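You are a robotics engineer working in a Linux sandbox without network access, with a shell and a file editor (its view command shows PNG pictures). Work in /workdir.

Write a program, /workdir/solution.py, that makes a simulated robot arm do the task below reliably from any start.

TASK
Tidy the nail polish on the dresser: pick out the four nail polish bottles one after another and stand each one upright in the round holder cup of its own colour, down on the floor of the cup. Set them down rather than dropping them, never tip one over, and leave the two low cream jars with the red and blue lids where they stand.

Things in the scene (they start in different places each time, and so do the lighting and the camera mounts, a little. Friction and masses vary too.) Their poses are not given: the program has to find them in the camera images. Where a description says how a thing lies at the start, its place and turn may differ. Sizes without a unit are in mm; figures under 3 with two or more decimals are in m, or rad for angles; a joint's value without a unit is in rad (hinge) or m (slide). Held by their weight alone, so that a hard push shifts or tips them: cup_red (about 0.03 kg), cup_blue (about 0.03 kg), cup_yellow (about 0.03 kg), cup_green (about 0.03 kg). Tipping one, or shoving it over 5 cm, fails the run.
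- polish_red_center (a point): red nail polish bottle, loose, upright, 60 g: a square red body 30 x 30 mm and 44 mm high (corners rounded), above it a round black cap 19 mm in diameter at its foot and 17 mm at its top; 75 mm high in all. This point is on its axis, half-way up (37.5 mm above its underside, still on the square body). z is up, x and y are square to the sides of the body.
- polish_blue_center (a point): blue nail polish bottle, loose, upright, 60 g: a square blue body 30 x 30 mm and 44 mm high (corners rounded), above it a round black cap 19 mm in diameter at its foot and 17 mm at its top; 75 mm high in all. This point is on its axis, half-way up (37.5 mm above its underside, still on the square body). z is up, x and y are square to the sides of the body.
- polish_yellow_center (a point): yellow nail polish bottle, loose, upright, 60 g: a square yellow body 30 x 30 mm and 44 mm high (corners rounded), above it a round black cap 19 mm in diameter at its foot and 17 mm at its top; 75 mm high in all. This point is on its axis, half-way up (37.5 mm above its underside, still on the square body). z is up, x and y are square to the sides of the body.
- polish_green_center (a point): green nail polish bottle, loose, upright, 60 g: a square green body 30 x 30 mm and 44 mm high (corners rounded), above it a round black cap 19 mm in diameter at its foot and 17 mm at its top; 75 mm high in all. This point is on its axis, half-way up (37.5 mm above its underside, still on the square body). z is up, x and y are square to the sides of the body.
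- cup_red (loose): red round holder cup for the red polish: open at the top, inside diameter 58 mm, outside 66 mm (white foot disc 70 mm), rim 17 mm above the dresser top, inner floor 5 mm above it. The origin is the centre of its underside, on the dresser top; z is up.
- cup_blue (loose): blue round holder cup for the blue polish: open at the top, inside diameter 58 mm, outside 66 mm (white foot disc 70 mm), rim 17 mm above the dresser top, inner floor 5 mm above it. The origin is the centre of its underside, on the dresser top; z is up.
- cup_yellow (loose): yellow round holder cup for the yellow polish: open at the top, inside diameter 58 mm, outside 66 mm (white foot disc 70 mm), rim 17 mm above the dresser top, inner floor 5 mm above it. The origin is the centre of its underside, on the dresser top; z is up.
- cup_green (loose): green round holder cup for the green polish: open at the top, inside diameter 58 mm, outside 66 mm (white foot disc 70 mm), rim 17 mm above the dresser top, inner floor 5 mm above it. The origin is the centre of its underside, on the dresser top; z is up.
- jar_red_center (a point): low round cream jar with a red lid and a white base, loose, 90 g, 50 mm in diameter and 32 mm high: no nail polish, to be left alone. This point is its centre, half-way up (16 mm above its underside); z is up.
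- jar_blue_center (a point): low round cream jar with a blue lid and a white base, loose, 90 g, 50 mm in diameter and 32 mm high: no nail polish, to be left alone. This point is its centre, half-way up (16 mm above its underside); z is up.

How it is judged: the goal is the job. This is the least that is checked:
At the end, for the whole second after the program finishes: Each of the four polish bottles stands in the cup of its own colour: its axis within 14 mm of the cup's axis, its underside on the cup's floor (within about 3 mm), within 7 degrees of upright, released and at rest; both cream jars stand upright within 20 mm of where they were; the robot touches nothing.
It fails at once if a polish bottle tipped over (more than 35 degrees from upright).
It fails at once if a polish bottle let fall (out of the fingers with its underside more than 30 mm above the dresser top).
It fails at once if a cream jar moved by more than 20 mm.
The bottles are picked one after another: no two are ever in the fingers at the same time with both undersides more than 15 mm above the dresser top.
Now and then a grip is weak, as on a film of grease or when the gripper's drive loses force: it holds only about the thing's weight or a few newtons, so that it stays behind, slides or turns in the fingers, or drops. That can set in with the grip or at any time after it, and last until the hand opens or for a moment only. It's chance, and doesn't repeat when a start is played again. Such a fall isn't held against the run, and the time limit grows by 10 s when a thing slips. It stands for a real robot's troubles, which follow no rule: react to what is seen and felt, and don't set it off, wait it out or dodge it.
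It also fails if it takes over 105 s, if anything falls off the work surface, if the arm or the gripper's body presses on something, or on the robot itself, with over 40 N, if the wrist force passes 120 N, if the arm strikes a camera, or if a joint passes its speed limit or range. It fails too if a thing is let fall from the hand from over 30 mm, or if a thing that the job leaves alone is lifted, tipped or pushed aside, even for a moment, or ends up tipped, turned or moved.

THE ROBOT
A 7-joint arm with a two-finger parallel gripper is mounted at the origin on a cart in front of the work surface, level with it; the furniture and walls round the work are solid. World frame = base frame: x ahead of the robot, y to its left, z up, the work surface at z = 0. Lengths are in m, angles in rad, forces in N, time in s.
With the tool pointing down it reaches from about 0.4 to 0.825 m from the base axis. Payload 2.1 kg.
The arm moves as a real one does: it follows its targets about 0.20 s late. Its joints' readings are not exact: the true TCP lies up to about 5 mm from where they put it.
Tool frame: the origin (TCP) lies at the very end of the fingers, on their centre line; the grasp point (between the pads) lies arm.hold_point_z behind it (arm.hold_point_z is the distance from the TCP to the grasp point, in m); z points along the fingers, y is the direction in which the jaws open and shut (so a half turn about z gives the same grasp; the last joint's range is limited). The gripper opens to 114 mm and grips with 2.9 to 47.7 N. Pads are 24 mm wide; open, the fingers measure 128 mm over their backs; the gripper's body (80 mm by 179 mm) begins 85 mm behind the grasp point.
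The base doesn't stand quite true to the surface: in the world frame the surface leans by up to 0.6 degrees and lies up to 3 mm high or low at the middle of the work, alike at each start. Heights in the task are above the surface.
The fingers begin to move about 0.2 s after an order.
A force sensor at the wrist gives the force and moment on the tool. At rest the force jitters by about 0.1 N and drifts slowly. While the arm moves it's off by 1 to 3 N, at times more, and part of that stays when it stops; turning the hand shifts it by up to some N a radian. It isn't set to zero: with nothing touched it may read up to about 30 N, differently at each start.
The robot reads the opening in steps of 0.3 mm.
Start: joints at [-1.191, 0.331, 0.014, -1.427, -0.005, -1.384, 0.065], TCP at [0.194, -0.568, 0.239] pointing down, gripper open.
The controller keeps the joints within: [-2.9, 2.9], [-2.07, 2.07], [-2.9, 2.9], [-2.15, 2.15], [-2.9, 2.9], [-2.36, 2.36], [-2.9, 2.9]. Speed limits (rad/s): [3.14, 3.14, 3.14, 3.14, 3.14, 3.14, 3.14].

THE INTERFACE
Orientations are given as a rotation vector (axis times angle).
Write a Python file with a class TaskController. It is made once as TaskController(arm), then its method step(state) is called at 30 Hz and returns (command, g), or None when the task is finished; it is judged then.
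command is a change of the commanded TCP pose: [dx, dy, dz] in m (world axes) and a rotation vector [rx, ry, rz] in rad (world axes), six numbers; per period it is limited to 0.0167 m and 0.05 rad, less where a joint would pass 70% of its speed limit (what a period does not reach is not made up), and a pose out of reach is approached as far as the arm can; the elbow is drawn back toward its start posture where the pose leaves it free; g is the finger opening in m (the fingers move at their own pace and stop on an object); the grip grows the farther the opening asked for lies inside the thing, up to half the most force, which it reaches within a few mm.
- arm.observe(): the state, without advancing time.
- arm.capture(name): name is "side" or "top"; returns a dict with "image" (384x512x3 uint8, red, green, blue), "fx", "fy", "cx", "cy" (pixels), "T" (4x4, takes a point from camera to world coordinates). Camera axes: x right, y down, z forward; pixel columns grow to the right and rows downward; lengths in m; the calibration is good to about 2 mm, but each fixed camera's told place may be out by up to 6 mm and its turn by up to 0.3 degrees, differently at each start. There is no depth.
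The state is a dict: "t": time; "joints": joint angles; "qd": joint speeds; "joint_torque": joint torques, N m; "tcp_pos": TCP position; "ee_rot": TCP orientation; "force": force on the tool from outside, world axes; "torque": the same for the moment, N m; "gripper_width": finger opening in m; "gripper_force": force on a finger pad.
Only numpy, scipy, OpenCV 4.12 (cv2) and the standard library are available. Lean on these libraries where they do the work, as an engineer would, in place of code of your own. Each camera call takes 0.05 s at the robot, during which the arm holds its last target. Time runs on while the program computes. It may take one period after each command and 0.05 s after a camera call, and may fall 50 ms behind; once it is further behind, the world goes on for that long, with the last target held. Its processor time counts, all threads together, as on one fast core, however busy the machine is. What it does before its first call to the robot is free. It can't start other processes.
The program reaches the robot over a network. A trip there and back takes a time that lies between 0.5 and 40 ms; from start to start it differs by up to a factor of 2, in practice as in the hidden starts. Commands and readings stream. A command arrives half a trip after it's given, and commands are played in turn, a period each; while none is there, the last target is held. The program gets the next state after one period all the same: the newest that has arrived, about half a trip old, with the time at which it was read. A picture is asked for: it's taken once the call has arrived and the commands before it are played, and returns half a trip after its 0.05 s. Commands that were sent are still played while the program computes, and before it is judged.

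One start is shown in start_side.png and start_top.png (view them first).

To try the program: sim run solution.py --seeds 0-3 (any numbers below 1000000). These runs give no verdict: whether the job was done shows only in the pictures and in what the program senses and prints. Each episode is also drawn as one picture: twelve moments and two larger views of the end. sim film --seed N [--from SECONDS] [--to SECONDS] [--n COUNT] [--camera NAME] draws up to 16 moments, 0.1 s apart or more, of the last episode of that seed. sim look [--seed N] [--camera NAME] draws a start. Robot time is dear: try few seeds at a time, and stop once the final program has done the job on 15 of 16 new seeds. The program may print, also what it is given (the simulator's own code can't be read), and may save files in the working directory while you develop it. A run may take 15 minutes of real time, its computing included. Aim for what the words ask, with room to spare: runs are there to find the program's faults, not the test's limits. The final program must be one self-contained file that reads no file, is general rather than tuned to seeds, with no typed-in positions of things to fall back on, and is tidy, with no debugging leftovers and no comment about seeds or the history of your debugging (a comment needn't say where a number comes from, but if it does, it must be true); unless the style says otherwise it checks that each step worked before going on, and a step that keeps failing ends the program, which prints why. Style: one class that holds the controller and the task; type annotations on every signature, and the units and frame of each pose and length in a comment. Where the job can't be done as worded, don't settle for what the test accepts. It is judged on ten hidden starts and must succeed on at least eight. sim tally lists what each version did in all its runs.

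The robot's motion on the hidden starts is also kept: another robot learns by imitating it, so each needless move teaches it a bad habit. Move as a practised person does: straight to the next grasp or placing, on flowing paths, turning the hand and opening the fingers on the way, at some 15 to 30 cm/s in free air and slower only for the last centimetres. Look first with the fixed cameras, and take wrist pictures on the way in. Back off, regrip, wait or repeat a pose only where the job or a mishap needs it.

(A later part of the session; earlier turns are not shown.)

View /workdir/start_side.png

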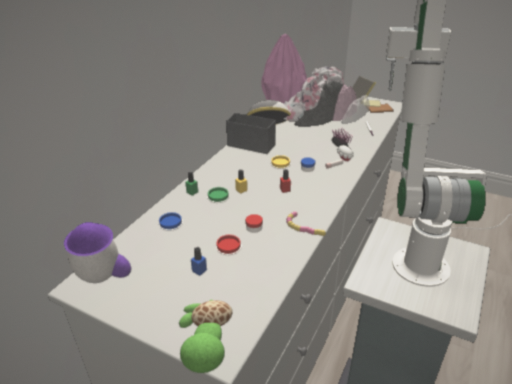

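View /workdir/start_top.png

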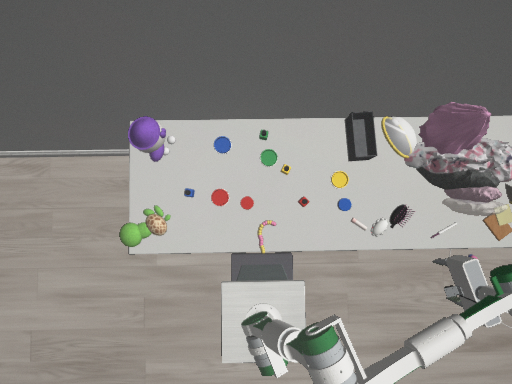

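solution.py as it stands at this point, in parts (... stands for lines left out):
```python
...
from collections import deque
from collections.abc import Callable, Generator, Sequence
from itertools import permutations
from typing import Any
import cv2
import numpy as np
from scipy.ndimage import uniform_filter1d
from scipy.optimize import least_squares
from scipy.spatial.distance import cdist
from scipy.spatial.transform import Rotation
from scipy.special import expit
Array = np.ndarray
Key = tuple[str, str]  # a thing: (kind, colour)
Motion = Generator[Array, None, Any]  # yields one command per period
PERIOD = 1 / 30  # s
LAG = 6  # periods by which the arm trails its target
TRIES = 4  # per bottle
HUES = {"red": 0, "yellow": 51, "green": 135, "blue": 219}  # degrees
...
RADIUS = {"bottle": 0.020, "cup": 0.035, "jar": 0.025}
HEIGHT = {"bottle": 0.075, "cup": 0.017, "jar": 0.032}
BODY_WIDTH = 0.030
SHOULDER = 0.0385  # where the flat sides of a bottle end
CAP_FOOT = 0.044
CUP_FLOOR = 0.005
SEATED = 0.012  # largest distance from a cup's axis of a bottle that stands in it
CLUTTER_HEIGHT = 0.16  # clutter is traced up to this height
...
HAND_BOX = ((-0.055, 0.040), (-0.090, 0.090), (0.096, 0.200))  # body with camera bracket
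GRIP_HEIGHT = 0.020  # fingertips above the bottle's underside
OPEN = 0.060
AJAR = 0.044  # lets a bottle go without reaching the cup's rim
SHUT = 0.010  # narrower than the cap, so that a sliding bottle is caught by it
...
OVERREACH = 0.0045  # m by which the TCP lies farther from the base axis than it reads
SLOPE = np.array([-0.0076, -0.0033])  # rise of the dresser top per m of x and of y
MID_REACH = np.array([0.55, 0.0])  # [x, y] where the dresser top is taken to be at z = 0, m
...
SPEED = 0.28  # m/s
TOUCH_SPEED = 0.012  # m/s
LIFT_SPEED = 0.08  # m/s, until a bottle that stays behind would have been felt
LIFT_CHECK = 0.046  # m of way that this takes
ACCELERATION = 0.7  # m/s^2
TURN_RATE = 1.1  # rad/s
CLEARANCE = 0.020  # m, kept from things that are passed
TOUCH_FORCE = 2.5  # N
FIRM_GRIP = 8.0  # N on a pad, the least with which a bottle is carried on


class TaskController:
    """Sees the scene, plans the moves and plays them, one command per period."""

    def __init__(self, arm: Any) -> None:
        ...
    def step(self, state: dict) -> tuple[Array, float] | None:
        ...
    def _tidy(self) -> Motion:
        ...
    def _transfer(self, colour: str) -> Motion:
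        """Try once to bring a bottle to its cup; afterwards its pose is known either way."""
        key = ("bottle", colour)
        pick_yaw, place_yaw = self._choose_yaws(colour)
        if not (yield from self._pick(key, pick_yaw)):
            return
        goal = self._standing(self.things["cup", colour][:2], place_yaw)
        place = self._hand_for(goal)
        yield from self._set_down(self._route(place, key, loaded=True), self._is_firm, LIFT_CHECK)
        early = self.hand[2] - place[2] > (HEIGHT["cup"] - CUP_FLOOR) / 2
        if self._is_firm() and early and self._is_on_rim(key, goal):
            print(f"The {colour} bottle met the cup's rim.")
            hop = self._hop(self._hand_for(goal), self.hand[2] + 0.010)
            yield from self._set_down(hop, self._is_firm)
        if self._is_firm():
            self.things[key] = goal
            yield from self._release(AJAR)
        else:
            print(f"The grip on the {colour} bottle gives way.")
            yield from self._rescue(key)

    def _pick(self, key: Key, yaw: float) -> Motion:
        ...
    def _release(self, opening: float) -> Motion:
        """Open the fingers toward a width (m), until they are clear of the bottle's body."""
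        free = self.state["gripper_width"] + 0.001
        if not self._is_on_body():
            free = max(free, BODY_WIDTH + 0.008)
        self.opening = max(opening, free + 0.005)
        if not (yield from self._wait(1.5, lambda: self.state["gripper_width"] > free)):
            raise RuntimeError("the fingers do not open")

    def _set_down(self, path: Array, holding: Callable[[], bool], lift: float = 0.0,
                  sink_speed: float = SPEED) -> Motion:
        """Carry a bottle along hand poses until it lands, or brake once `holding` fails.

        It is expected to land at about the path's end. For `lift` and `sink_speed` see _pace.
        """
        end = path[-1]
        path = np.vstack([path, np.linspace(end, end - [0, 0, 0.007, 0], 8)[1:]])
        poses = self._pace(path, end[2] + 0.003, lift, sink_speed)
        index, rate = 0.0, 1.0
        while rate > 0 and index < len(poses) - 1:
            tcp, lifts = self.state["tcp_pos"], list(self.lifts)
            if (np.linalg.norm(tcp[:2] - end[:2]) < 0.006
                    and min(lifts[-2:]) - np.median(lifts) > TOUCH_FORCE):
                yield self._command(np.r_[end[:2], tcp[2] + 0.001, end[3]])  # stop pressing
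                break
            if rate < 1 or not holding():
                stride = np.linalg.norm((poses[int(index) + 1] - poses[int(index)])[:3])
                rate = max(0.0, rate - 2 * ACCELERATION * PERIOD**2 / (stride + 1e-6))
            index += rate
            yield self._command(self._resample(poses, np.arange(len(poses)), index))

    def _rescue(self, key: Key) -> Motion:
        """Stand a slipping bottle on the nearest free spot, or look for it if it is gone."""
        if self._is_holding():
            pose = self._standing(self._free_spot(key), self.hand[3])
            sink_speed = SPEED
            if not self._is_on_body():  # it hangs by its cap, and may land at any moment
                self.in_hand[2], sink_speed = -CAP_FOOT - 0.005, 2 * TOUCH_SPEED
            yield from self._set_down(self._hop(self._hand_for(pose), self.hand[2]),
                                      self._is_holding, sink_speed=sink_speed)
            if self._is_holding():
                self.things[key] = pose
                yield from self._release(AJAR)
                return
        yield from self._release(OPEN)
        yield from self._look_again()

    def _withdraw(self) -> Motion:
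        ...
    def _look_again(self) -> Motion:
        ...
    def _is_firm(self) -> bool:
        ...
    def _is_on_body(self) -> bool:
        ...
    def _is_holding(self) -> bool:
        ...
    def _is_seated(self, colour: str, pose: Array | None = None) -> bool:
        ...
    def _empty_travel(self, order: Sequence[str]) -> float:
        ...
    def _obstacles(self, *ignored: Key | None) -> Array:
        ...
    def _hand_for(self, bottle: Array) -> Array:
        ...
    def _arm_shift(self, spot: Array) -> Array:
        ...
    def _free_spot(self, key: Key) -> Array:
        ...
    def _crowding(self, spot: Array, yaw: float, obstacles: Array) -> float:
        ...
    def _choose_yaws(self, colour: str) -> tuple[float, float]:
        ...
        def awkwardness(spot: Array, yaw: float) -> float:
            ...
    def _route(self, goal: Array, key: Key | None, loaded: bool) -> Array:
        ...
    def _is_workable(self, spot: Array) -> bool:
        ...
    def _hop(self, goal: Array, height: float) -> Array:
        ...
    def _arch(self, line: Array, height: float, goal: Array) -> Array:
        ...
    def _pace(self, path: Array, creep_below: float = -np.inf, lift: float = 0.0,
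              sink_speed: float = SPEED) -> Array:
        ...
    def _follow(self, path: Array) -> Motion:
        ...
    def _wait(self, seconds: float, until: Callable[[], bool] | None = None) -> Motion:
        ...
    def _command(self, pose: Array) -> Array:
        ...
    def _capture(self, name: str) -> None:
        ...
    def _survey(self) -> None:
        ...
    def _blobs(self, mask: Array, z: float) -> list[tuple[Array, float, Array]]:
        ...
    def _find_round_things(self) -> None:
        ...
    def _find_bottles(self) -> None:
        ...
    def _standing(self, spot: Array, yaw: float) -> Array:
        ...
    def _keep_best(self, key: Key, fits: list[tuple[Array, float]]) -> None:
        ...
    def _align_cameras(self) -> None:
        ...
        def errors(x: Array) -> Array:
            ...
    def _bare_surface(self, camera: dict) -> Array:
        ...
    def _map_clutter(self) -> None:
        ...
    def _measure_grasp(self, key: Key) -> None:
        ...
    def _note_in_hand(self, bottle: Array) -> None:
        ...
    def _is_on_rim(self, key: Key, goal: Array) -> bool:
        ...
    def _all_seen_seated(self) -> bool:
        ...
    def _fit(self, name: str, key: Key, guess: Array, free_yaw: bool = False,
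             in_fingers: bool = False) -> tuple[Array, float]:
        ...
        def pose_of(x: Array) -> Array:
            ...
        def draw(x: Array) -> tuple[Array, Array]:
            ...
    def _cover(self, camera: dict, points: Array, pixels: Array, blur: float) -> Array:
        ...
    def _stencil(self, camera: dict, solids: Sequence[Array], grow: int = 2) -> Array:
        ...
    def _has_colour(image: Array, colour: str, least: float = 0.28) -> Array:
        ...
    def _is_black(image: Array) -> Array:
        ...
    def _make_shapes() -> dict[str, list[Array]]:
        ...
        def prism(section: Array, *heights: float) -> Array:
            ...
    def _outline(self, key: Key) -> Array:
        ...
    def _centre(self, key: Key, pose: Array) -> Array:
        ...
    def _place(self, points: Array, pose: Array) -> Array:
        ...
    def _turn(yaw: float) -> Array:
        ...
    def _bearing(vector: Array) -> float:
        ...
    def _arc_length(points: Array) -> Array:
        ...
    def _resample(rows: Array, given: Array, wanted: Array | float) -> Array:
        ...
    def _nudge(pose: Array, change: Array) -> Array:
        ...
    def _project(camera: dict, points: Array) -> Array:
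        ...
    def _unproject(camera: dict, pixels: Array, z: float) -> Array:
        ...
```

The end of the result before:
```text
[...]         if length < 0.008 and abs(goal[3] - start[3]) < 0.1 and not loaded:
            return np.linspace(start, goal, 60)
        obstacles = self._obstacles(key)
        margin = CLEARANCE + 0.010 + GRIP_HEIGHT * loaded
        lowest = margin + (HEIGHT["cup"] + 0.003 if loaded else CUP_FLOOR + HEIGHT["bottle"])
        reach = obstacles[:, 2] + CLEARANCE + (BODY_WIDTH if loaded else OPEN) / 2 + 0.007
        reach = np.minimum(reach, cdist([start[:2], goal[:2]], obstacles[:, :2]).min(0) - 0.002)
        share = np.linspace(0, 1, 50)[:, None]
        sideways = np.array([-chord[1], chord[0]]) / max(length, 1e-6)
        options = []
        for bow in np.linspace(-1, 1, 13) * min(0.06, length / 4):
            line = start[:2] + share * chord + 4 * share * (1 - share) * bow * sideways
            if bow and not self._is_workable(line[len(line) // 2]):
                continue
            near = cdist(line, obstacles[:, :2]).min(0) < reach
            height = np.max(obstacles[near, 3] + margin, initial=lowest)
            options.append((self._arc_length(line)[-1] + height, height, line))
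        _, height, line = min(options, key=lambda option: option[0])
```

```bash
cd /workdir; cat > e6.py <<'E'
exec(open('ed.py').read())
i=s.index("        yield from self._set_down(self._route(place");j=s.index("            self.things[key] = goal")
s=s[:i]+'''        path = self._route(place, key, loaded=True)
        landed = yield from self._set_down(path, self._is_firm, LIFT_CHECK)
        early = self.hand[2] - place[2] > EARLY
        if landed and early and self._is_on_rim(key, goal):
            print(f"The {colour} bottle met the cup's rim.")
            path = self._hop(self._hand_for(goal), self.hand[2] + 0.010)
            landed = yield from self._set_down(path, self._is_firm)
        if landed:
'''+s[j:]
R("TOUCH_FORCE = 2.5  # N\n","TOUCH_FORCE = 2.5  # N; an early touch, felt at a higher speed, must be twice as strong\nEARLY = 0.006  # m above the expected height, from which a touch counts as early\n")
R("For `lift` and `sink_speed` see _pace.\n","For `lift` and `sink_speed` see _pace.\n        Returns whether the bottle was brought all the way down.\n")
R('''        while rate > 0 and index < len(poses) - 1:
            tcp, lifts = self.state["tcp_pos"], list(self.lifts)
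''','''        while index < len(poses) - 1:
            tcp, lifts = self.state["tcp_pos"], list(self.lifts)
            touch = TOUCH_FORCE * (2 if tcp[2] - end[2] > EARLY else 1)
''')
R("np.median(lifts) > TOUCH_FORCE","np.median(lifts) > touch")
R("# stop pressing\n                break\n","# stop pressing\n                break\n            if rate == 0:\n                return False\n")
R("np.arange(len(poses)), index))\n","np.arange(len(poses)), index))\n        return True\n")
R('''            yield from self._set_down(self._hop(self._hand_for(pose), self.hand[2]),
                                      self._is_holding, sink_speed=sink_speed)
            if self._is_holding():
''','''            path = self._hop(self._hand_for(pose), self.hand[2])
            if (yield from self._set_down(path, self._is_holding, sink_speed=sink_speed)):
''')
R("""toward a width (m), until they are clear of the bottle's body.""","""toward a width (m), until they have let the bottle go.""")
R("        if not self._is_on_body():\n            free","        if not self._is_on_body():  # from the cap they must first clear the shoulder\n            free")
W()
E
python3 e6.py; sed -n '335,$p' solution.py; awk 'length>100' solution.py; python3 -m pyflakes solution.py; sim run solution.py --seeds 100-103
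```

View /workdir/pics/film_44_22.png

```text
            options.append((self._arc_length(line)[-1] + height, height, line))
        _, height, line = min(options, key=lambda option: option[0])
        return self._arch(line, height, goal)

    def _is_workable(self, spot: Array) -> bool:
        """Whether a spot [x, y] (m) is within reach and well inside the dresser top."""
        return (0.39 < np.linalg.norm(spot) < 0.78
                and cv2.pointPolygonTest(self.dresser, tuple(spot), True) > 0.06)

    def _hop(self, goal: Array, height: float) -> Array:
        """Hand poses straight to a goal nearby, crossing at a height (m)."""
        return self._arch(np.linspace(self.hand[:2], goal[:2]), height, goal)

    def _arch(self, line: Array, height: float, goal: Array) -> Array:
        """Hand poses along a line [x, y] at no less than a height (m), with rounded corners."""
        start, along = self.hand, self._arc_length(line)
        length = max(along[-1], 1e-6)
        # Points in the upright plane that follows the line: [way along it, z], m.
        first, last = np.array([0, start[2]]), np.array([length, goal[2]])
        up, over = np.maximum(first, [0, height]), np.maximum(last, [0, height])
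        cut = (over - up) * min(0.5, 0.045 / length)
        rise = up - [0, np.clip((up - first)[1] - 0.032, 0, 0.05)]
        sink = over - [0, min(0.05, 0.5 * (over - last)[1])]
        t = np.linspace(0, 1, 60)[:, None]
        way, z = np.vstack([
            np.linspace(first, rise, 30),
            (1 - t) ** 2 * rise + 2 * t * (1 - t) * up + t**2 * (up + cut),
            np.linspace(up + cut, over - cut, 40),
            (1 - t) ** 2 * (over - cut) + 2 * t * (1 - t) * over + t**2 * sink,
            np.linspace(sink, last, 60)]).T
        share = (1 - np.cos(np.pi * way / length)) / 2
        return np.c_[self._resample(line, along, way), z, start[3] + share * (goal[3] - start[3])]

    # ---------------------------------------------------------------- motion

    def _pace(self, path: Array, creep_below: float = -np.inf, lift: float = 0.0,
              sink_speed: float = SPEED) -> Array:
        """One hand pose per period along a path of hand poses.

        The first `lift` (m) of it is taken at lifting speed. The final descent keeps below
        `sink_speed` (m/s) and slows to a creep as it reaches the height `creep_below` (m).
        """
        scaled = path * [1, 1, 1, 0.02]  # turning counts as way too
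        kept = np.r_[True, np.diff(self._arc_length(scaled)) > 1e-6]
        path, scaled = path[kept], scaled[kept]
        if len(path) < 3:
            return path[-1:]
        way = self._arc_length(scaled)
        steps = np.diff(way)
        ahead, behind = ((self._resample(path, way, way + span) - path)[:, :3]
                         for span in (0.01, -0.01))
        curvature = np.linalg.norm(np.cross(ahead, behind), axis=1) / 0.01**3
        turning = abs(np.gradient(path[:, 3], way))
        speed = np.minimum(np.sqrt(1.5 * ACCELERATION / (curvature + 1e-6)),
                           TURN_RATE / (turning + 1e-6)).clip(max=SPEED)
        sinking = np.linalg.norm(path[:, :2] - path[-1, :2], axis=1) < 0.002
        creep = TOUCH_SPEED + 4 * (path[:, 2] - creep_below).clip(min=0)
        speed[sinking] = np.minimum(speed, creep)[sinking].clip(max=sink_speed)
        speed[way < lift] = speed[way < lift].clip(max=LIFT_SPEED)
        speed[[0, -1]] = 0
        speed = np.sqrt((speed**2 + 2 * ACCELERATION * abs(way[:, None] - way)).min(1))
        times = np.r_[0, np.cumsum(2 * steps / (speed[1:] + speed[:-1]))]
        ticks = np.arange(0, times[-1] + 2 * PERIOD, PERIOD)
        return uniform_filter1d(self._resample(path, times, ticks), 3, axis=0, mode="nearest")

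    def _follow(self, path: Array) -> Motion:
        """Move the empty hand along hand poses, opening the fingers on the way."""
        for pose in self._pace(path):
            # Work off any steady gap between the commanded and the measured TCP.
            self.target = self.target + 0.025 * (self.state["tcp_pos"] - self.trail[0])
            if pose[2] > SHOULDER:
                self.opening = OPEN
            yield self._command(pose)

    def _wait(self, seconds: float, until: Callable[[], bool] | None = None) -> Motion:
        """Hold still; returns whether `until` came true in time."""
        for _ in range(round(seconds / PERIOD)):
            if until and until():
                return True
            yield self._command(self.hand)
        return False

    def _command(self, pose: Array) -> Array:
        """The change of the commanded TCP pose that makes a hand pose the target."""
        turn = Rotation.from_matrix(self._turn(pose[3]) * [1, -1, -1])
        command = np.r_[pose[:3] - self.target, (turn * self.target_turn.inv()).as_rotvec()]
        self.hand, self.target, self.target_turn = pose, pose[:3], turn
        self.trail.append(self.target)
        return command

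    # ---------------------------------------------------------------- seeing

    def _capture(self, name: str) -> None:
        """Take a picture, with its colours scaled so that the dresser top is white (1)."""
        shot = self.arm.capture(name)
        camera = self.cameras.setdefault(name, dict(shot))
        if "white" not in camera:
            in_reach = np.mgrid[0.4:0.7:12j, -0.3:0.3:20j, 0:1].reshape(3, -1).T  # m
            u, v = self._project(camera, in_reach).round().astype(int).T
            camera["white"] = np.median(shot["image"][v, u], axis=0)
        camera["image"] = (shot["image"] / camera["white"]).astype(np.float32)

    def _survey(self) -> None:
        """Find everything on the dresser and bring the two cameras into agreement."""
        self._capture("top")
        self._capture("side")
        self._find_round_things()
        self._find_bottles()
        self._align_cameras()
        self._map_clutter()
        for camera in self.cameras.values():  # keep each view as it looks without the bottles
            bottles = self._stencil(camera, [self._outline(("bottle", c)) for c in HUES])
            raw = np.rint(camera["image"] * camera["white"]).astype(np.uint8)
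            filled = cv2.inpaint(raw, bottles.astype(np.uint8), 2, cv2.INPAINT_NS)
            camera["backdrop"] = filled / camera["white"]

    def _blobs(self, mask: Array, z: float) -> list[tuple[Array, float, Array]]:
        """Each patch of a top view mask, taken to lie at a height z (m): its centre (m), the
        diameter of a disc of its area (m) and its bounding box [u, v, width, height] (px)."""
        top = self.cameras["top"]
        _, _, stats, centres = cv2.connectedComponentsWithStats(mask.astype(np.uint8))
        points = self._unproject(top, centres[1:], z)
        pixel = (points - top["T"][:3, 3]) @ top["T"][:3, 2] / top["fx"]
        return list(zip(points, 2 * np.sqrt(stats[1:, 4] / np.pi) * pixel, stats[1:, :4]))

    def _find_round_things(self) -> None:
        """Find the cups and jars in the top view, where they are discs of known sizes."""
        top = self.cameras["top"]
        for colour in HUES:
            mask = self._has_colour(top["image"], colour)
            for kind, diameter in (("cup", 0.066), ("jar", 0.051)):
                if kind == "jar" and colour not in ("red", "blue"):
                    continue
                self._keep_best((kind, colour), [
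                    self._fit("top", (kind, colour), np.r_[centre[:2], 0, 0])
                    for centre, size, box in self._blobs(mask, 0.7 * HEIGHT[kind])
                    if abs(size - diameter) < 0.0075 and abs(box[2] - box[3]) <= 3])

    def _find_bottles(self) -> None:
        """Find the bottles in the top view: a black cap with the body's colour next to it."""
        image = self.cameras["top"]["image"]
        caps = [(centre, box) for centre, size, box
                in self._blobs(self._is_black(image), HEIGHT["bottle"] - 0.012)
                if 0.010 < size < 0.034]
        for colour in HUES:
            mask = self._has_colour(image, colour)
            fits = []
            for centre, (u, v, width, height) in caps:
                if mask[max(v - 2, 0):v + height + 2, max(u - 2, 0):u + width + 2].sum() >= 8:
                    fits += [self._fit("top", ("bottle", colour), self._standing(centre[:2], yaw), True)
                             for yaw in (0, np.pi / 4)]
            self._keep_best(("bottle", colour), fits)

    def _standing(self, spot: Array, yaw: float) -> Array:
        """Thing pose of a bottle that stands at a spot [x, y] (m), in a cup if one is there."""
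        in_cup = any(np.linalg.norm(self.things["cup", c][:2] - spot) < 0.02 for c in HUES)
        return np.r_[spot, CUP_FLOOR * in_cup, yaw]

    def _keep_best(self, key: Key, fits: list[tuple[Array, float]]) -> None:
        pose, misfit = min(fits, key=lambda fit: fit[1], default=(None, np.inf))
        if not np.isfinite(misfit):
            raise RuntimeError(f"the {key[1]} {key[0]} is not seen standing upright")
        self.things[key] = pose

    def _align_cameras(self) -> None:
        """Adjust the cameras' poses and the things' places until both views agree."""
        top, side = self.cameras["top"], self.cameras["side"]
        told = [top["T"], side["T"]]
        keys = [key for key in self.things if key[0] != "jar"]
        centres = np.array([self._centre(key, self.things[key]) for key in keys])

        # Aim the side camera roughly, so that each fit starts within a pixel or two.
        span = 12  # px
        expected = self._stencil(side, [self._place(self.shapes[key[0]][0], self.things[key])
                                        for key in keys], 0)
        coloured = np.any([self._has_colour(side["image"], c) for c in HUES], axis=0)
        match = cv2.matchTemplate(coloured.astype(np.float32),
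                                  expected[span:-span, span:-span].astype(np.float32), cv2.TM_CCORR)
        du, dv = np.subtract(cv2.minMaxLoc(match)[3], span)
        side["T"] = self._nudge(told[1], np.array([0, 0, 0, dv / side["fy"], -du / side["fx"], 0]))

        fits = [self._fit("side", key, self.things[key]) for key in keys]
        seen = [self._project(top, centres),
                self._project(side, np.array([self._centre(k, f[0]) for k, f in zip(keys, fits)]))]
        weights = [1 / 0.15, np.isfinite([[fit[1]] for fit in fits]) / 0.25]  # 1/px
        spread = np.tile([0.003] * 3 + [0.0025] * 3, (2, 1))  # of the told poses: m, rad

        def errors(x: Array) -> Array:
            points = centres + np.c_[x[12:].reshape(-1, 2) * 0.001, np.zeros(len(keys))]
            views = zip((top, side), told, x[:12].reshape(2, 6) * spread, seen, weights)
            return np.concatenate([x[:12]] + [
                ((self._project(dict(camera, T=self._nudge(pose, change)), points) - uv) * w).ravel()
                for camera, pose, change, uv, w in views])

        x = least_squares(errors, np.zeros(12 + 2 * len(keys)), loss="soft_l1", f_scale=2,
                          ftol=1e-4, x_scale=10.0).x
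        top["T"], side["T"] = map(self._nudge, told, x[:12].reshape(2, 6) * spread)
        for key, shift in zip(keys, x[12:].reshape(-1, 2) * 0.001):
            self.things[key][:2] += shift

    def _bare_surface(self, camera: dict) -> Array:
        """Mask (0 or 1) of the even white area that surrounds the things."""
        square = np.ones((3, 3))
        even = ((abs(camera["image"] - 1).max(2) < 0.2)
                & (cv2.morphologyEx(camera["image"], cv2.MORPH_GRADIENT, square).mean(2) < 0.06))
        _, labels = cv2.connectedComponents(even.astype(np.uint8), connectivity=4)
        around = self._stencil(camera, [self._outline(key) for key in self.things], 6)
        surface = labels == np.bincount(labels[around & even]).argmax()
        return cv2.dilate(surface.astype(np.uint8), square)

    def _map_clutter(self) -> None:
        """Outline the dresser top and what else lies on it; the side view bounds the heights."""
        top, side = self.cameras["top"], self.cameras["side"]
        surface, bare_side = self._bare_surface(top), self._bare_surface(side) > 0
        known = self._stencil(top, [self._outline(key) for key in self.things], 4)
        edge = cv2.convexHull(cv2.findNonZero(surface))[:, 0]
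        self.dresser = self._unproject(top, edge, 0)[:, :2].astype(np.float32)
        inside = cv2.erode(cv2.fillConvexPoly(np.zeros_like(surface), edge, 1), np.ones((7, 7)))
        count, labels = cv2.connectedComponents(inside & (surface == 0) & ~known)
        levels = np.arange(0.02, CLUTTER_HEIGHT, 0.01)  # m
        for label in range(1, count):
            pixels = cv2.findNonZero((labels == label).astype(np.uint8))[::3, 0]
            if len(pixels) < 4:
                continue
            uv = np.array([self._project(side, self._unproject(top, pixels, z)) for z in levels])
            u, v = uv.round().astype(int).clip(0, np.subtract(surface.shape[::-1], 1)).T
            solid = np.cumprod(~bare_side[v, u], axis=1).sum(1)  # levels before bare top shows
            height = levels[0] + 0.01 * np.percentile(solid, 75)
            self.clutter = np.vstack([self.clutter, self._unproject(top, pixels, height)])

    def _measure_grasp(self, key: Key) -> None:
        """See how far the closing jaws shifted a bottle, which tells where the hand really is."""
        self._capture("side")
        before = np.r_[self.things[key][:3], self.hand[3]]
        jaws = self._turn(self.hand[3])[:2, 1]
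        after, misfit = self._fit("side", key, before, in_fingers=True)
        shift = (after - before)[:2] @ jaws
        if np.isfinite(misfit) and abs(shift) < (OPEN - BODY_WIDTH) / 2:
            before[:2] += shift * jaws
            weight = np.outer(jaws, jaws) / 0.0015**2
            self.offset_weight += weight
            surprise = self.hand[:3] - before[:3] - self._arm_shift(before[:2])
            self.offset += np.linalg.solve(self.offset_weight, weight @ surprise[:2])
        self.things[key] = before
        self._note_in_hand(before)

    def _note_in_hand(self, bottle: Array) -> None:
        """Record where in the hand the held bottle sits, from its thing pose."""
        from_tcp = bottle[:3] + self._arm_shift(bottle[:2]) - self.hand[:3]
        self.in_hand = from_tcp @ self._turn(self.hand[3])

    def _is_on_rim(self, key: Key, goal: Array) -> bool:
        """Whether a bottle that landed early met the rim, rather than hanging low in the fingers.

        If so, its place in the hand is corrected. `goal` is its thing pose in the cup.
        """
        self._capture("side")
        guesses = goal + 0.012 * np.array([[0, 0, 0, 0], *np.eye(4)[:2], *-np.eye(4)[:2]])
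        pose, misfit = min((self._fit("side", key, guess, in_fingers=True) for guess in guesses),
                           key=lambda fit: fit[1])
        if not np.isfinite(misfit) or np.linalg.norm(pose - goal) < SEATED / 2:
            return False
        side = self.cameras["side"]
        pose[:3] = self._unproject(side, self._project(side, pose[None, :3]), HEIGHT["cup"])[0]
        self._note_in_hand(pose)
        return True

    def _all_seen_seated(self) -> bool:
        """Whether each bottle is seen upright in its cup by one camera or the other."""
        doubtful = list(HUES)
        for name in ("side", "top"):
            self._capture(name)
            fits = {c: self._fit(name, ("bottle", c), self.things["bottle", c]) for c in doubtful}
            doubtful = [colour for colour, (pose, misfit) in fits.items()
                        if not (np.isfinite(misfit) and self._is_seated(colour, pose))]
            if not doubtful:
                return True
        return False

    def _fit(self, name: str, key: Key, guess: Array, free_yaw: bool = False,
             in_fingers: bool = False) -> tuple[Array, float]:
        """Fit a thing's shape to a camera's last picture, from a guess of its thing pose.

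        The shape is drawn as convex patches, each in the one colour that suits it best.
        Returns the pose and the mean colour error, which is infinite if the thing is not there.
        """
        camera = self.cameras[name]
        eye = (camera["T"][:3, 3] - guess[:3]) @ self._turn(guess[3])  # in the thing's frame, m
        parts = list(self.shapes[key[0]])
        if key[0] == "bottle":
            parts.insert(1, self.shapes["sides"][round(self._bearing(eye) / (np.pi / 2)) % 4])
        hidden = [self._outline(other) for other in self.things if other != key
                  and not (other[0] == "cup" and "backdrop" in camera)]
        hand_box = np.array(np.meshgrid(*HAND_BOX)).reshape(3, -1).T
        hidden.append(self._place(hand_box, self.hand))
        v, u = np.nonzero(self._stencil(camera, [self._place(np.vstack(parts), guess)], 4)
                          & ~self._stencil(camera, hidden, 1))
        if len(u) < 60:
            return guess, np.inf
        pixels = np.array([u, v], float)
        seen = camera["image"][v, u]
        backdrop = camera["backdrop"][v, u] if key[0] == "bottle" and "backdrop" in camera else 1
        finger = self.shapes["finger"][0] + [0, self.state["gripper_width"] / 2,
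                                             self.hand[2] - guess[2]]
        near = finger * [1, np.sign(eye[1]), 1]

        # Unknowns x: shift in x and in y (mm), blur, and the turn or the fingers' sideways shift.
        def pose_of(x: Array) -> Array:
            return guess + [0.001 * x[0], 0.001 * x[1], 0, 0.05 * x[3] * free_yaw]

        def draw(x: Array) -> tuple[Array, Array]:
            """Colour errors and each patch's share of each pixel."""
            patches = parts
            if in_fingers:
                front = near + [0.001 * x[3], 0, 0]
                patches = [front * [1, -1, 1], *parts, front]
            covers = [self._cover(camera, self._place(patch, pose_of(x)), pixels,
                                  0.4 * np.exp(0.7 * np.tanh(0.3 * x[2]))) for patch in patches]
            if key[0] == "cup":
                covers[-1] = np.minimum(*covers[-2:])  # the floor shows only through the opening
            covered = np.maximum.accumulate(covers[::-1])
            shares = np.diff(covered, axis=0, prepend=0)[::-1]
            own = seen - backdrop * (1 - covered[-1])[:, None]
            colours = np.linalg.solve(shares @ shares.T + 0.01 * np.eye(len(shares)), shares @ own)
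            return (shares.T @ colours - own).ravel(), shares[1:-1] if in_fingers else shares

        x = least_squares(lambda x: np.r_[draw(x)[0], 0.005 * x], np.zeros(4), loss="soft_l1",
                          f_scale=0.08, ftol=1e-3, xtol=1e-3, x_scale=3.0, max_nfev=12).x
        errors, shares = draw(x)
        misfit = np.mean(abs(errors))
        if key[0] == "bottle":
            body = seen[shares[:-1].sum(0) > 0.8]
            cap = np.argsort(shares[-1])[-5:]  # the pixels farthest inside it
            if len(body) < 8 or self._has_colour(body[None], key[1], 0.14).mean() < 0.6:
                return pose_of(x), np.inf
            if not in_fingers and np.sum(self._is_black(seen[cap]) & (shares[-1, cap] > 0.8)) < 3:
                return pose_of(x), np.inf
        return pose_of(x), misfit if misfit < 0.1 else np.inf

    def _cover(self, camera: dict, points: Array, pixels: Array, blur: float) -> Array:
        """Share of each pixel that the convex hull of world points covers; blur is in px."""
        uv = self._project(camera, points)
        corners = uv[cv2.convexHull(uv.astype(np.float32), returnPoints=False)[:, 0]]
        edges = np.diff(corners, axis=0, append=corners[:1])
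        normals = edges[:, ::-1] * [1, -1] / np.hypot(*edges.T)[:, None]
        return expit(((normals * corners).sum(1)[:, None] - normals @ pixels).min(0) / blur)

    def _stencil(self, camera: dict, solids: Sequence[Array], grow: int = 2) -> Array:
        """Mask of the convex hulls of sets of world points, grown by some pixels."""
        mask = np.zeros(camera["image"].shape[:2], np.uint8)
        for points in solids:
            corners = self._project(camera, points).round().astype(np.int32)
            cv2.fillConvexPoly(mask, cv2.convexHull(corners), 1)
        disc = cv2.getStructuringElement(cv2.MORPH_ELLIPSE, (2 * grow + 1,) * 2)
        return cv2.dilate(mask, disc) > 0

    @staticmethod
    def _has_colour(image: Array, colour: str, least: float = 0.28) -> Array:
        """Mask of the pixels of a colour whose saturation is above `least`."""
        hue, saturation, value = cv2.split(cv2.cvtColor(image, cv2.COLOR_RGB2HSV))
        return ((abs(abs(hue - HUES[colour]) - 180) > 158) & (saturation > least)
                & (saturation * value > 0.4 * least))

    @staticmethod
    def _is_black(image: Array) -> Array:
        return (image.max(-1) < 0.62) & (np.ptp(image, axis=-1) < 0.12)

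    # ---------------------------------------------------------------- geometry

    @staticmethod
    def _make_shapes() -> dict[str, list[Array]]:
        """Convex patches, back to front, as points (m) in the frame of the thing's pose."""
        def prism(section: Array, *heights: float) -> Array:
            return np.array([[point.real, point.imag, z] for z in heights for point in section])

        circle = 1.008 * np.exp(2j * np.pi * np.arange(20) / 20)  # has the unit circle's area
        corner = (BODY_WIDTH / 2 - 0.006) * (1 + 1j) + 0.006 * np.exp(0.25j * np.pi * np.arange(3))
        square = np.concatenate([corner * 1j**k for k in range(4)])
        cap = np.vstack([prism(radius * circle, z) for radius, z
                         in ((0.0095, CAP_FOOT), (0.0085, 0.070), (0.003, 0.075))])
        finger = np.array([[x, y, z] for x in (-0.012, 0.012)
                           for y, z in ((0, 0), (0.005, 0), (0.010, 0.03), (0.010, 0.09), (0, 0.09))])
        return {
            "bottle": [prism(square, 0, SHOULDER), prism(square, SHOULDER), cap],
            "sides": [prism(np.roll(square, 2 - 3 * k)[:4], 0, SHOULDER) for k in range(4)],
            "cup": [prism(0.033 * circle, 0.002, 0.017), prism(0.033 * circle, 0.017),
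                    prism(0.029 * circle, 0.017), prism(0.029 * circle, CUP_FLOOR)],
            "jar": [prism(0.024 * circle, 0, 0.022), prism(0.025 * circle, 0.022, 0.032),
                    prism(0.025 * circle, 0.032)],
            "finger": [finger],  # from the middle of the pad's lower edge
        }

    def _outline(self, key: Key) -> Array:
        """World points (m) whose convex hull encloses a thing."""
        return self._place(np.vstack(self.shapes[key[0]]), self.things[key])

    def _centre(self, key: Key, pose: Array) -> Array:
        """World point (m) half-way up the axis of a thing at a pose."""
        return self._place(np.array([0, 0, HEIGHT[key[0]] / 2]), pose)

    def _place(self, points: Array, pose: Array) -> Array:
        """Points (m) from the frame of a pose to the world frame."""
        return points @ self._turn(pose[3]).T + pose[:3]

    @staticmethod
    def _turn(yaw: float) -> Array:
        """The rotation matrix of a turn about the vertical."""
        return cv2.Rodrigues(np.array([0.0, 0.0, yaw]))[0]

    @staticmethod
    def _bearing(vector: Array) -> float:
        return np.arctan2(vector[1], vector[0])

    @staticmethod
    def _arc_length(points: Array) -> Array:
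        return np.r_[0, np.cumsum(np.linalg.norm(np.diff(points, axis=0), axis=1))]

    @staticmethod
    def _resample(rows: Array, given: Array, wanted: Array | float) -> Array:
        """Rows, given at rising values of a parameter, interpolated at the wanted values."""
        return np.array([np.interp(wanted, given, column) for column in rows.T]).T

    @staticmethod
    def _nudge(pose: Array, change: Array) -> Array:
        """A 4x4 pose changed by a shift (m) and a rotation vector (rad) in its own frame."""
        move = np.eye(4)
        move[:3, :3], move[:3, 3] = Rotation.from_rotvec(change[3:]).as_matrix(), change[:3]
        return pose @ move

    @staticmethod
    def _project(camera: dict, points: Array) -> Array:
        """Pixels [u, v] of world points (m)."""
        local = (points - camera["T"][:3, 3]) @ camera["T"][:3, :3]
        return (local[:, :2] / local[:, 2:] * [camera["fx"], camera["fy"]]
                + [camera["cx"], camera["cy"]])

    @staticmethod
    def _unproject(camera: dict, pixels: Array, z: float) -> Array:
        """World points (m) at which the rays of pixels [u, v] reach a height z (m)."""
        flat = (pixels - [camera["cx"], camera["cy"]]) / [camera["fx"], camera["fy"]]
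        rays = np.c_[flat, np.ones(len(flat))] @ camera["T"][:3, :3].T
        return camera["T"][:3, 3] + rays * (z - camera["T"][2, 3]) / rays[:, 2:]
                    fits += [self._fit("top", ("bottle", colour), self._standing(centre[:2], yaw), True)
                ((self._project(dict(camera, T=self._nudge(pose, change)), points) - uv) * w).ravel()
                           for y, z in ((0, 0), (0.005, 0), (0.010, 0.03), (0.010, 0.09), (0, 0.09))])
seed 100: ran (26.17 s, 0.45 s of it while the program computed)
  peaks (forces smoothed over 0.04 s; joint_speed as a share of its limit): {'wrist_N': 11.12, 'joint_speed': 0.32}
  printed:
    Done: each bottle is seen standing in its cup.
seed 101: ran (31.48 s, 0.54 s of it while the program computed)
  peaks (forces smoothed over 0.04 s; joint_speed as a share of its limit): {'wrist_N': 11.97, 'joint_speed': 0.23}
  printed:
    Done: each bottle is seen standing in its cup.
seed 102: ran (28.72 s, 0.62 s of it while the program computed)
  peaks (forces smoothed over 0.04 s; joint_speed as a share of its limit): {'wrist_N': 8.76, 'joint_speed': 0.39}
  printed:
    Done: each bottle is seen standing in its cup.
seed 103: ran (28.12 s, 0.54 s of it while the program computed)
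  peaks (forces smoothed over 0.04 s; joint_speed as a share of its limit): {'wrist_N': 12.38, 'joint_speed': 0.39}
  printed:
    Done: each bottle is seen standing in its cup.
seed 100 drawn, picture: /workdir/pics/film_48_100.png
seed 101 drawn, picture: /workdir/pics/film_48_101.png
seed 102 drawn, picture: /workdir/pics/film_48_102.png
seed 103 drawn, picture: /workdir/pics/film_48_103.png
4 run
```

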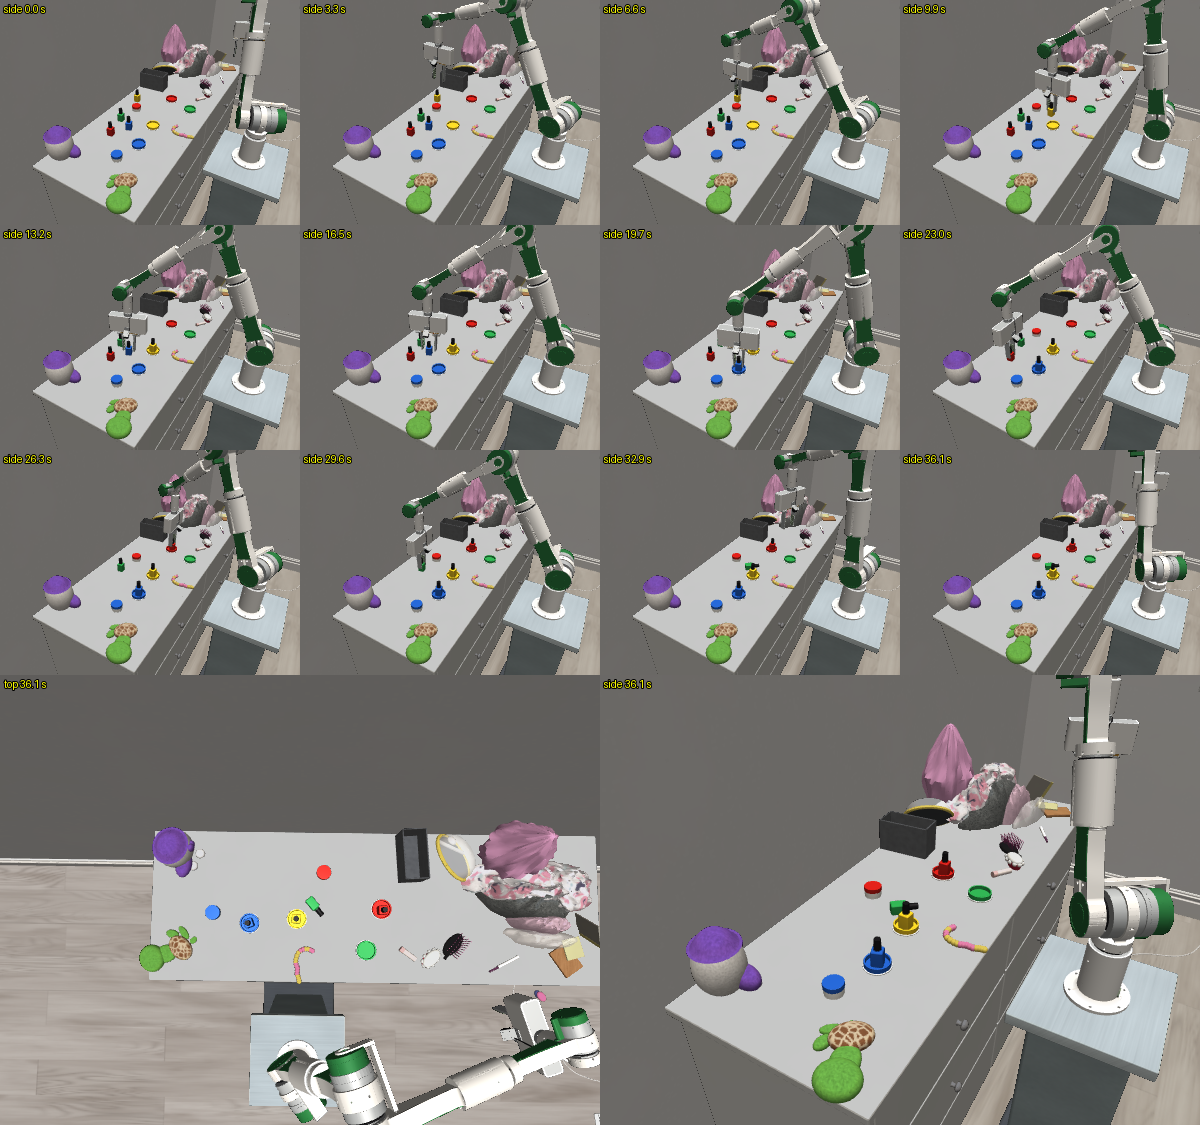

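```bash
cd /workdir; sim run solution.py --seeds 104-109 | grep -v -e drawn -e printed; sim run solution.py --seeds 110-115 | grep -v -e drawn -e printed; sim tally
python3 - <<'E'
import glob,cv2,numpy as np
I=[]
for s in range(100,116):
    im=cv2.imread(glob.glob(f'/workdir/pics/film_*_{s}.png')[0])[800:1040,730:1050]
    im=cv2.resize(im,None,fx=1.55,fy=1.55,interpolation=2);cv2.putText(im,str(s),(5,25),0,.8,(0,255,255),2);I.append(im)
cv2.imwrite('/workdir/pics/z.png',np.vstack([np.hstack(I[i:i+4]) for i in range(0,16,4)]))
E
```

View /workdir/pics/z.png

```text
seed 104: stopped at 16.96 s: the arm or the gripper's body pressed on something with over 40 N (gripper body/arm wrist3 on wall_3_c0) (16.96 s, 0.58 s of it while the program computed)
  peaks (forces smoothed over 0.04 s; joint_speed as a share of its limit): {'wrist_N': 42.62, 'joint_speed': 0.31}
seed 105: ran (34.18 s, 0.69 s of it while the program computed)
  peaks (forces smoothed over 0.04 s; joint_speed as a share of its limit): {'wrist_N': 11.27, 'joint_speed': 0.43}
    The grip on the green bottle gives way.
    Done: each bottle is seen standing in its cup.
seed 106: ran (34.43 s, 0.63 s of it while the program computed)
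  peaks (forces smoothed over 0.04 s; joint_speed as a share of its limit): {'wrist_N': 10.29, 'joint_speed': 0.41}
    The grip on the blue bottle gives way.
    The grip on the yellow bottle gives way.
    Done: each bottle is seen standing in its cup.
seed 107: ran (26.72 s, 0.79 s of it while the program computed)
  peaks (forces smoothed over 0.04 s; joint_speed as a share of its limit): {'wrist_N': 8.47, 'joint_speed': 0.47}
    Done: each bottle is seen standing in its cup.
seed 108: ran (32.25 s, 0.68 s of it while the program computed)
  peaks (forces smoothed over 0.04 s; joint_speed as a share of its limit): {'wrist_N': 13.35, 'joint_speed': 0.43}
    The grip on the red bottle gives way.
    Done: each bottle is seen standing in its cup.
seed 109: ran (30.98 s, 0.4 s of it while the program computed)
  peaks (forces smoothed over 0.04 s; joint_speed as a share of its limit): {'wrist_N': 12.78, 'joint_speed': 0.35}
    The grip on the yellow bottle gives way.
    Done: each bottle is seen standing in its cup.
6 run
seed 110: ran (31.34 s, 0.61 s of it while the program computed)
  peaks (forces smoothed over 0.04 s; joint_speed as a share of its limit): {'wrist_N': 9.81, 'joint_speed': 0.41}
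    The grip on the blue bottle gives way.
    Done: each bottle is seen standing in its cup.
seed 111: ran (28.39 s, 0.61 s of it while the program computed)
  peaks (forces smoothed over 0.04 s; joint_speed as a share of its limit): {'wrist_N': 12.18, 'joint_speed': 0.29}
    Done: each bottle is seen standing in its cup.
seed 112: ran (32.94 s, 0.78 s of it while the program computed)
  peaks (forces smoothed over 0.04 s; joint_speed as a share of its limit): {'wrist_N': 15.01, 'joint_speed': 0.42}
    The grip on the red bottle gives way.
    Done: each bottle is seen standing in its cup.
seed 113: ran (26.27 s, 0.52 s of it while the program computed)
  peaks (forces smoothed over 0.04 s; joint_speed as a share of its limit): {'wrist_N': 12.49, 'joint_speed': 0.31}
    The grip on the green bottle gives way.
    Done: each bottle is seen standing in its cup.
seed 114: ran (31.68 s, 0.77 s of it while the program computed)
  peaks (forces smoothed over 0.04 s; joint_speed as a share of its limit): {'wrist_N': 9.83, 'joint_speed': 0.33}
    The grip on the red bottle gives way.
    Done: each bottle is seen standing in its cup.
seed 115: ran (27.97 s, 0.68 s of it while the program computed)
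  peaks (forces smoothed over 0.04 s; joint_speed as a share of its limit): {'wrist_N': 9.07, 'joint_speed': 0.39}
    The grip on the yellow bottle gives way.
    Done: each bottle is seen standing in its cup.
6 run
version 1, probe.py: 26 runs, on seeds 0-5,20-39; peak wrist force 0 N, highest fall 0 mm, largest shift of a thing to be left alone 0 mm
version 2, probe2.py: 1 runs, on seeds 3; peak wrist force 23 N, highest fall 0 mm, largest shift of a thing to be left alone 0 mm
version 3, dbg.py: 4 runs, on seeds 0-3; peak wrist force 14 N, highest fall 0 mm, largest shift of a thing to be left alone 0 mm
version 4, dbg.py: 8 runs, on seeds 4-11; peak wrist force 13 N, highest fall 0 mm, largest shift of a thing to be left alone 0 mm
version 5, inj.py: 3 runs, on seeds 20-22; peak wrist force 30 N, highest fall 14 mm, largest shift of a thing to be left alone 0 mm
version 6, inj.py: 2 runs, on seeds 21-22; peak wrist force 12 N, highest fall 32 mm, largest shift of a thing to be left alone 0 mm
version 7, solution.py as it stands: 16 runs, on seeds 100-115; peak wrist force 43 N, highest fall 0 mm, largest shift of a thing to be left alone 0 mm
```

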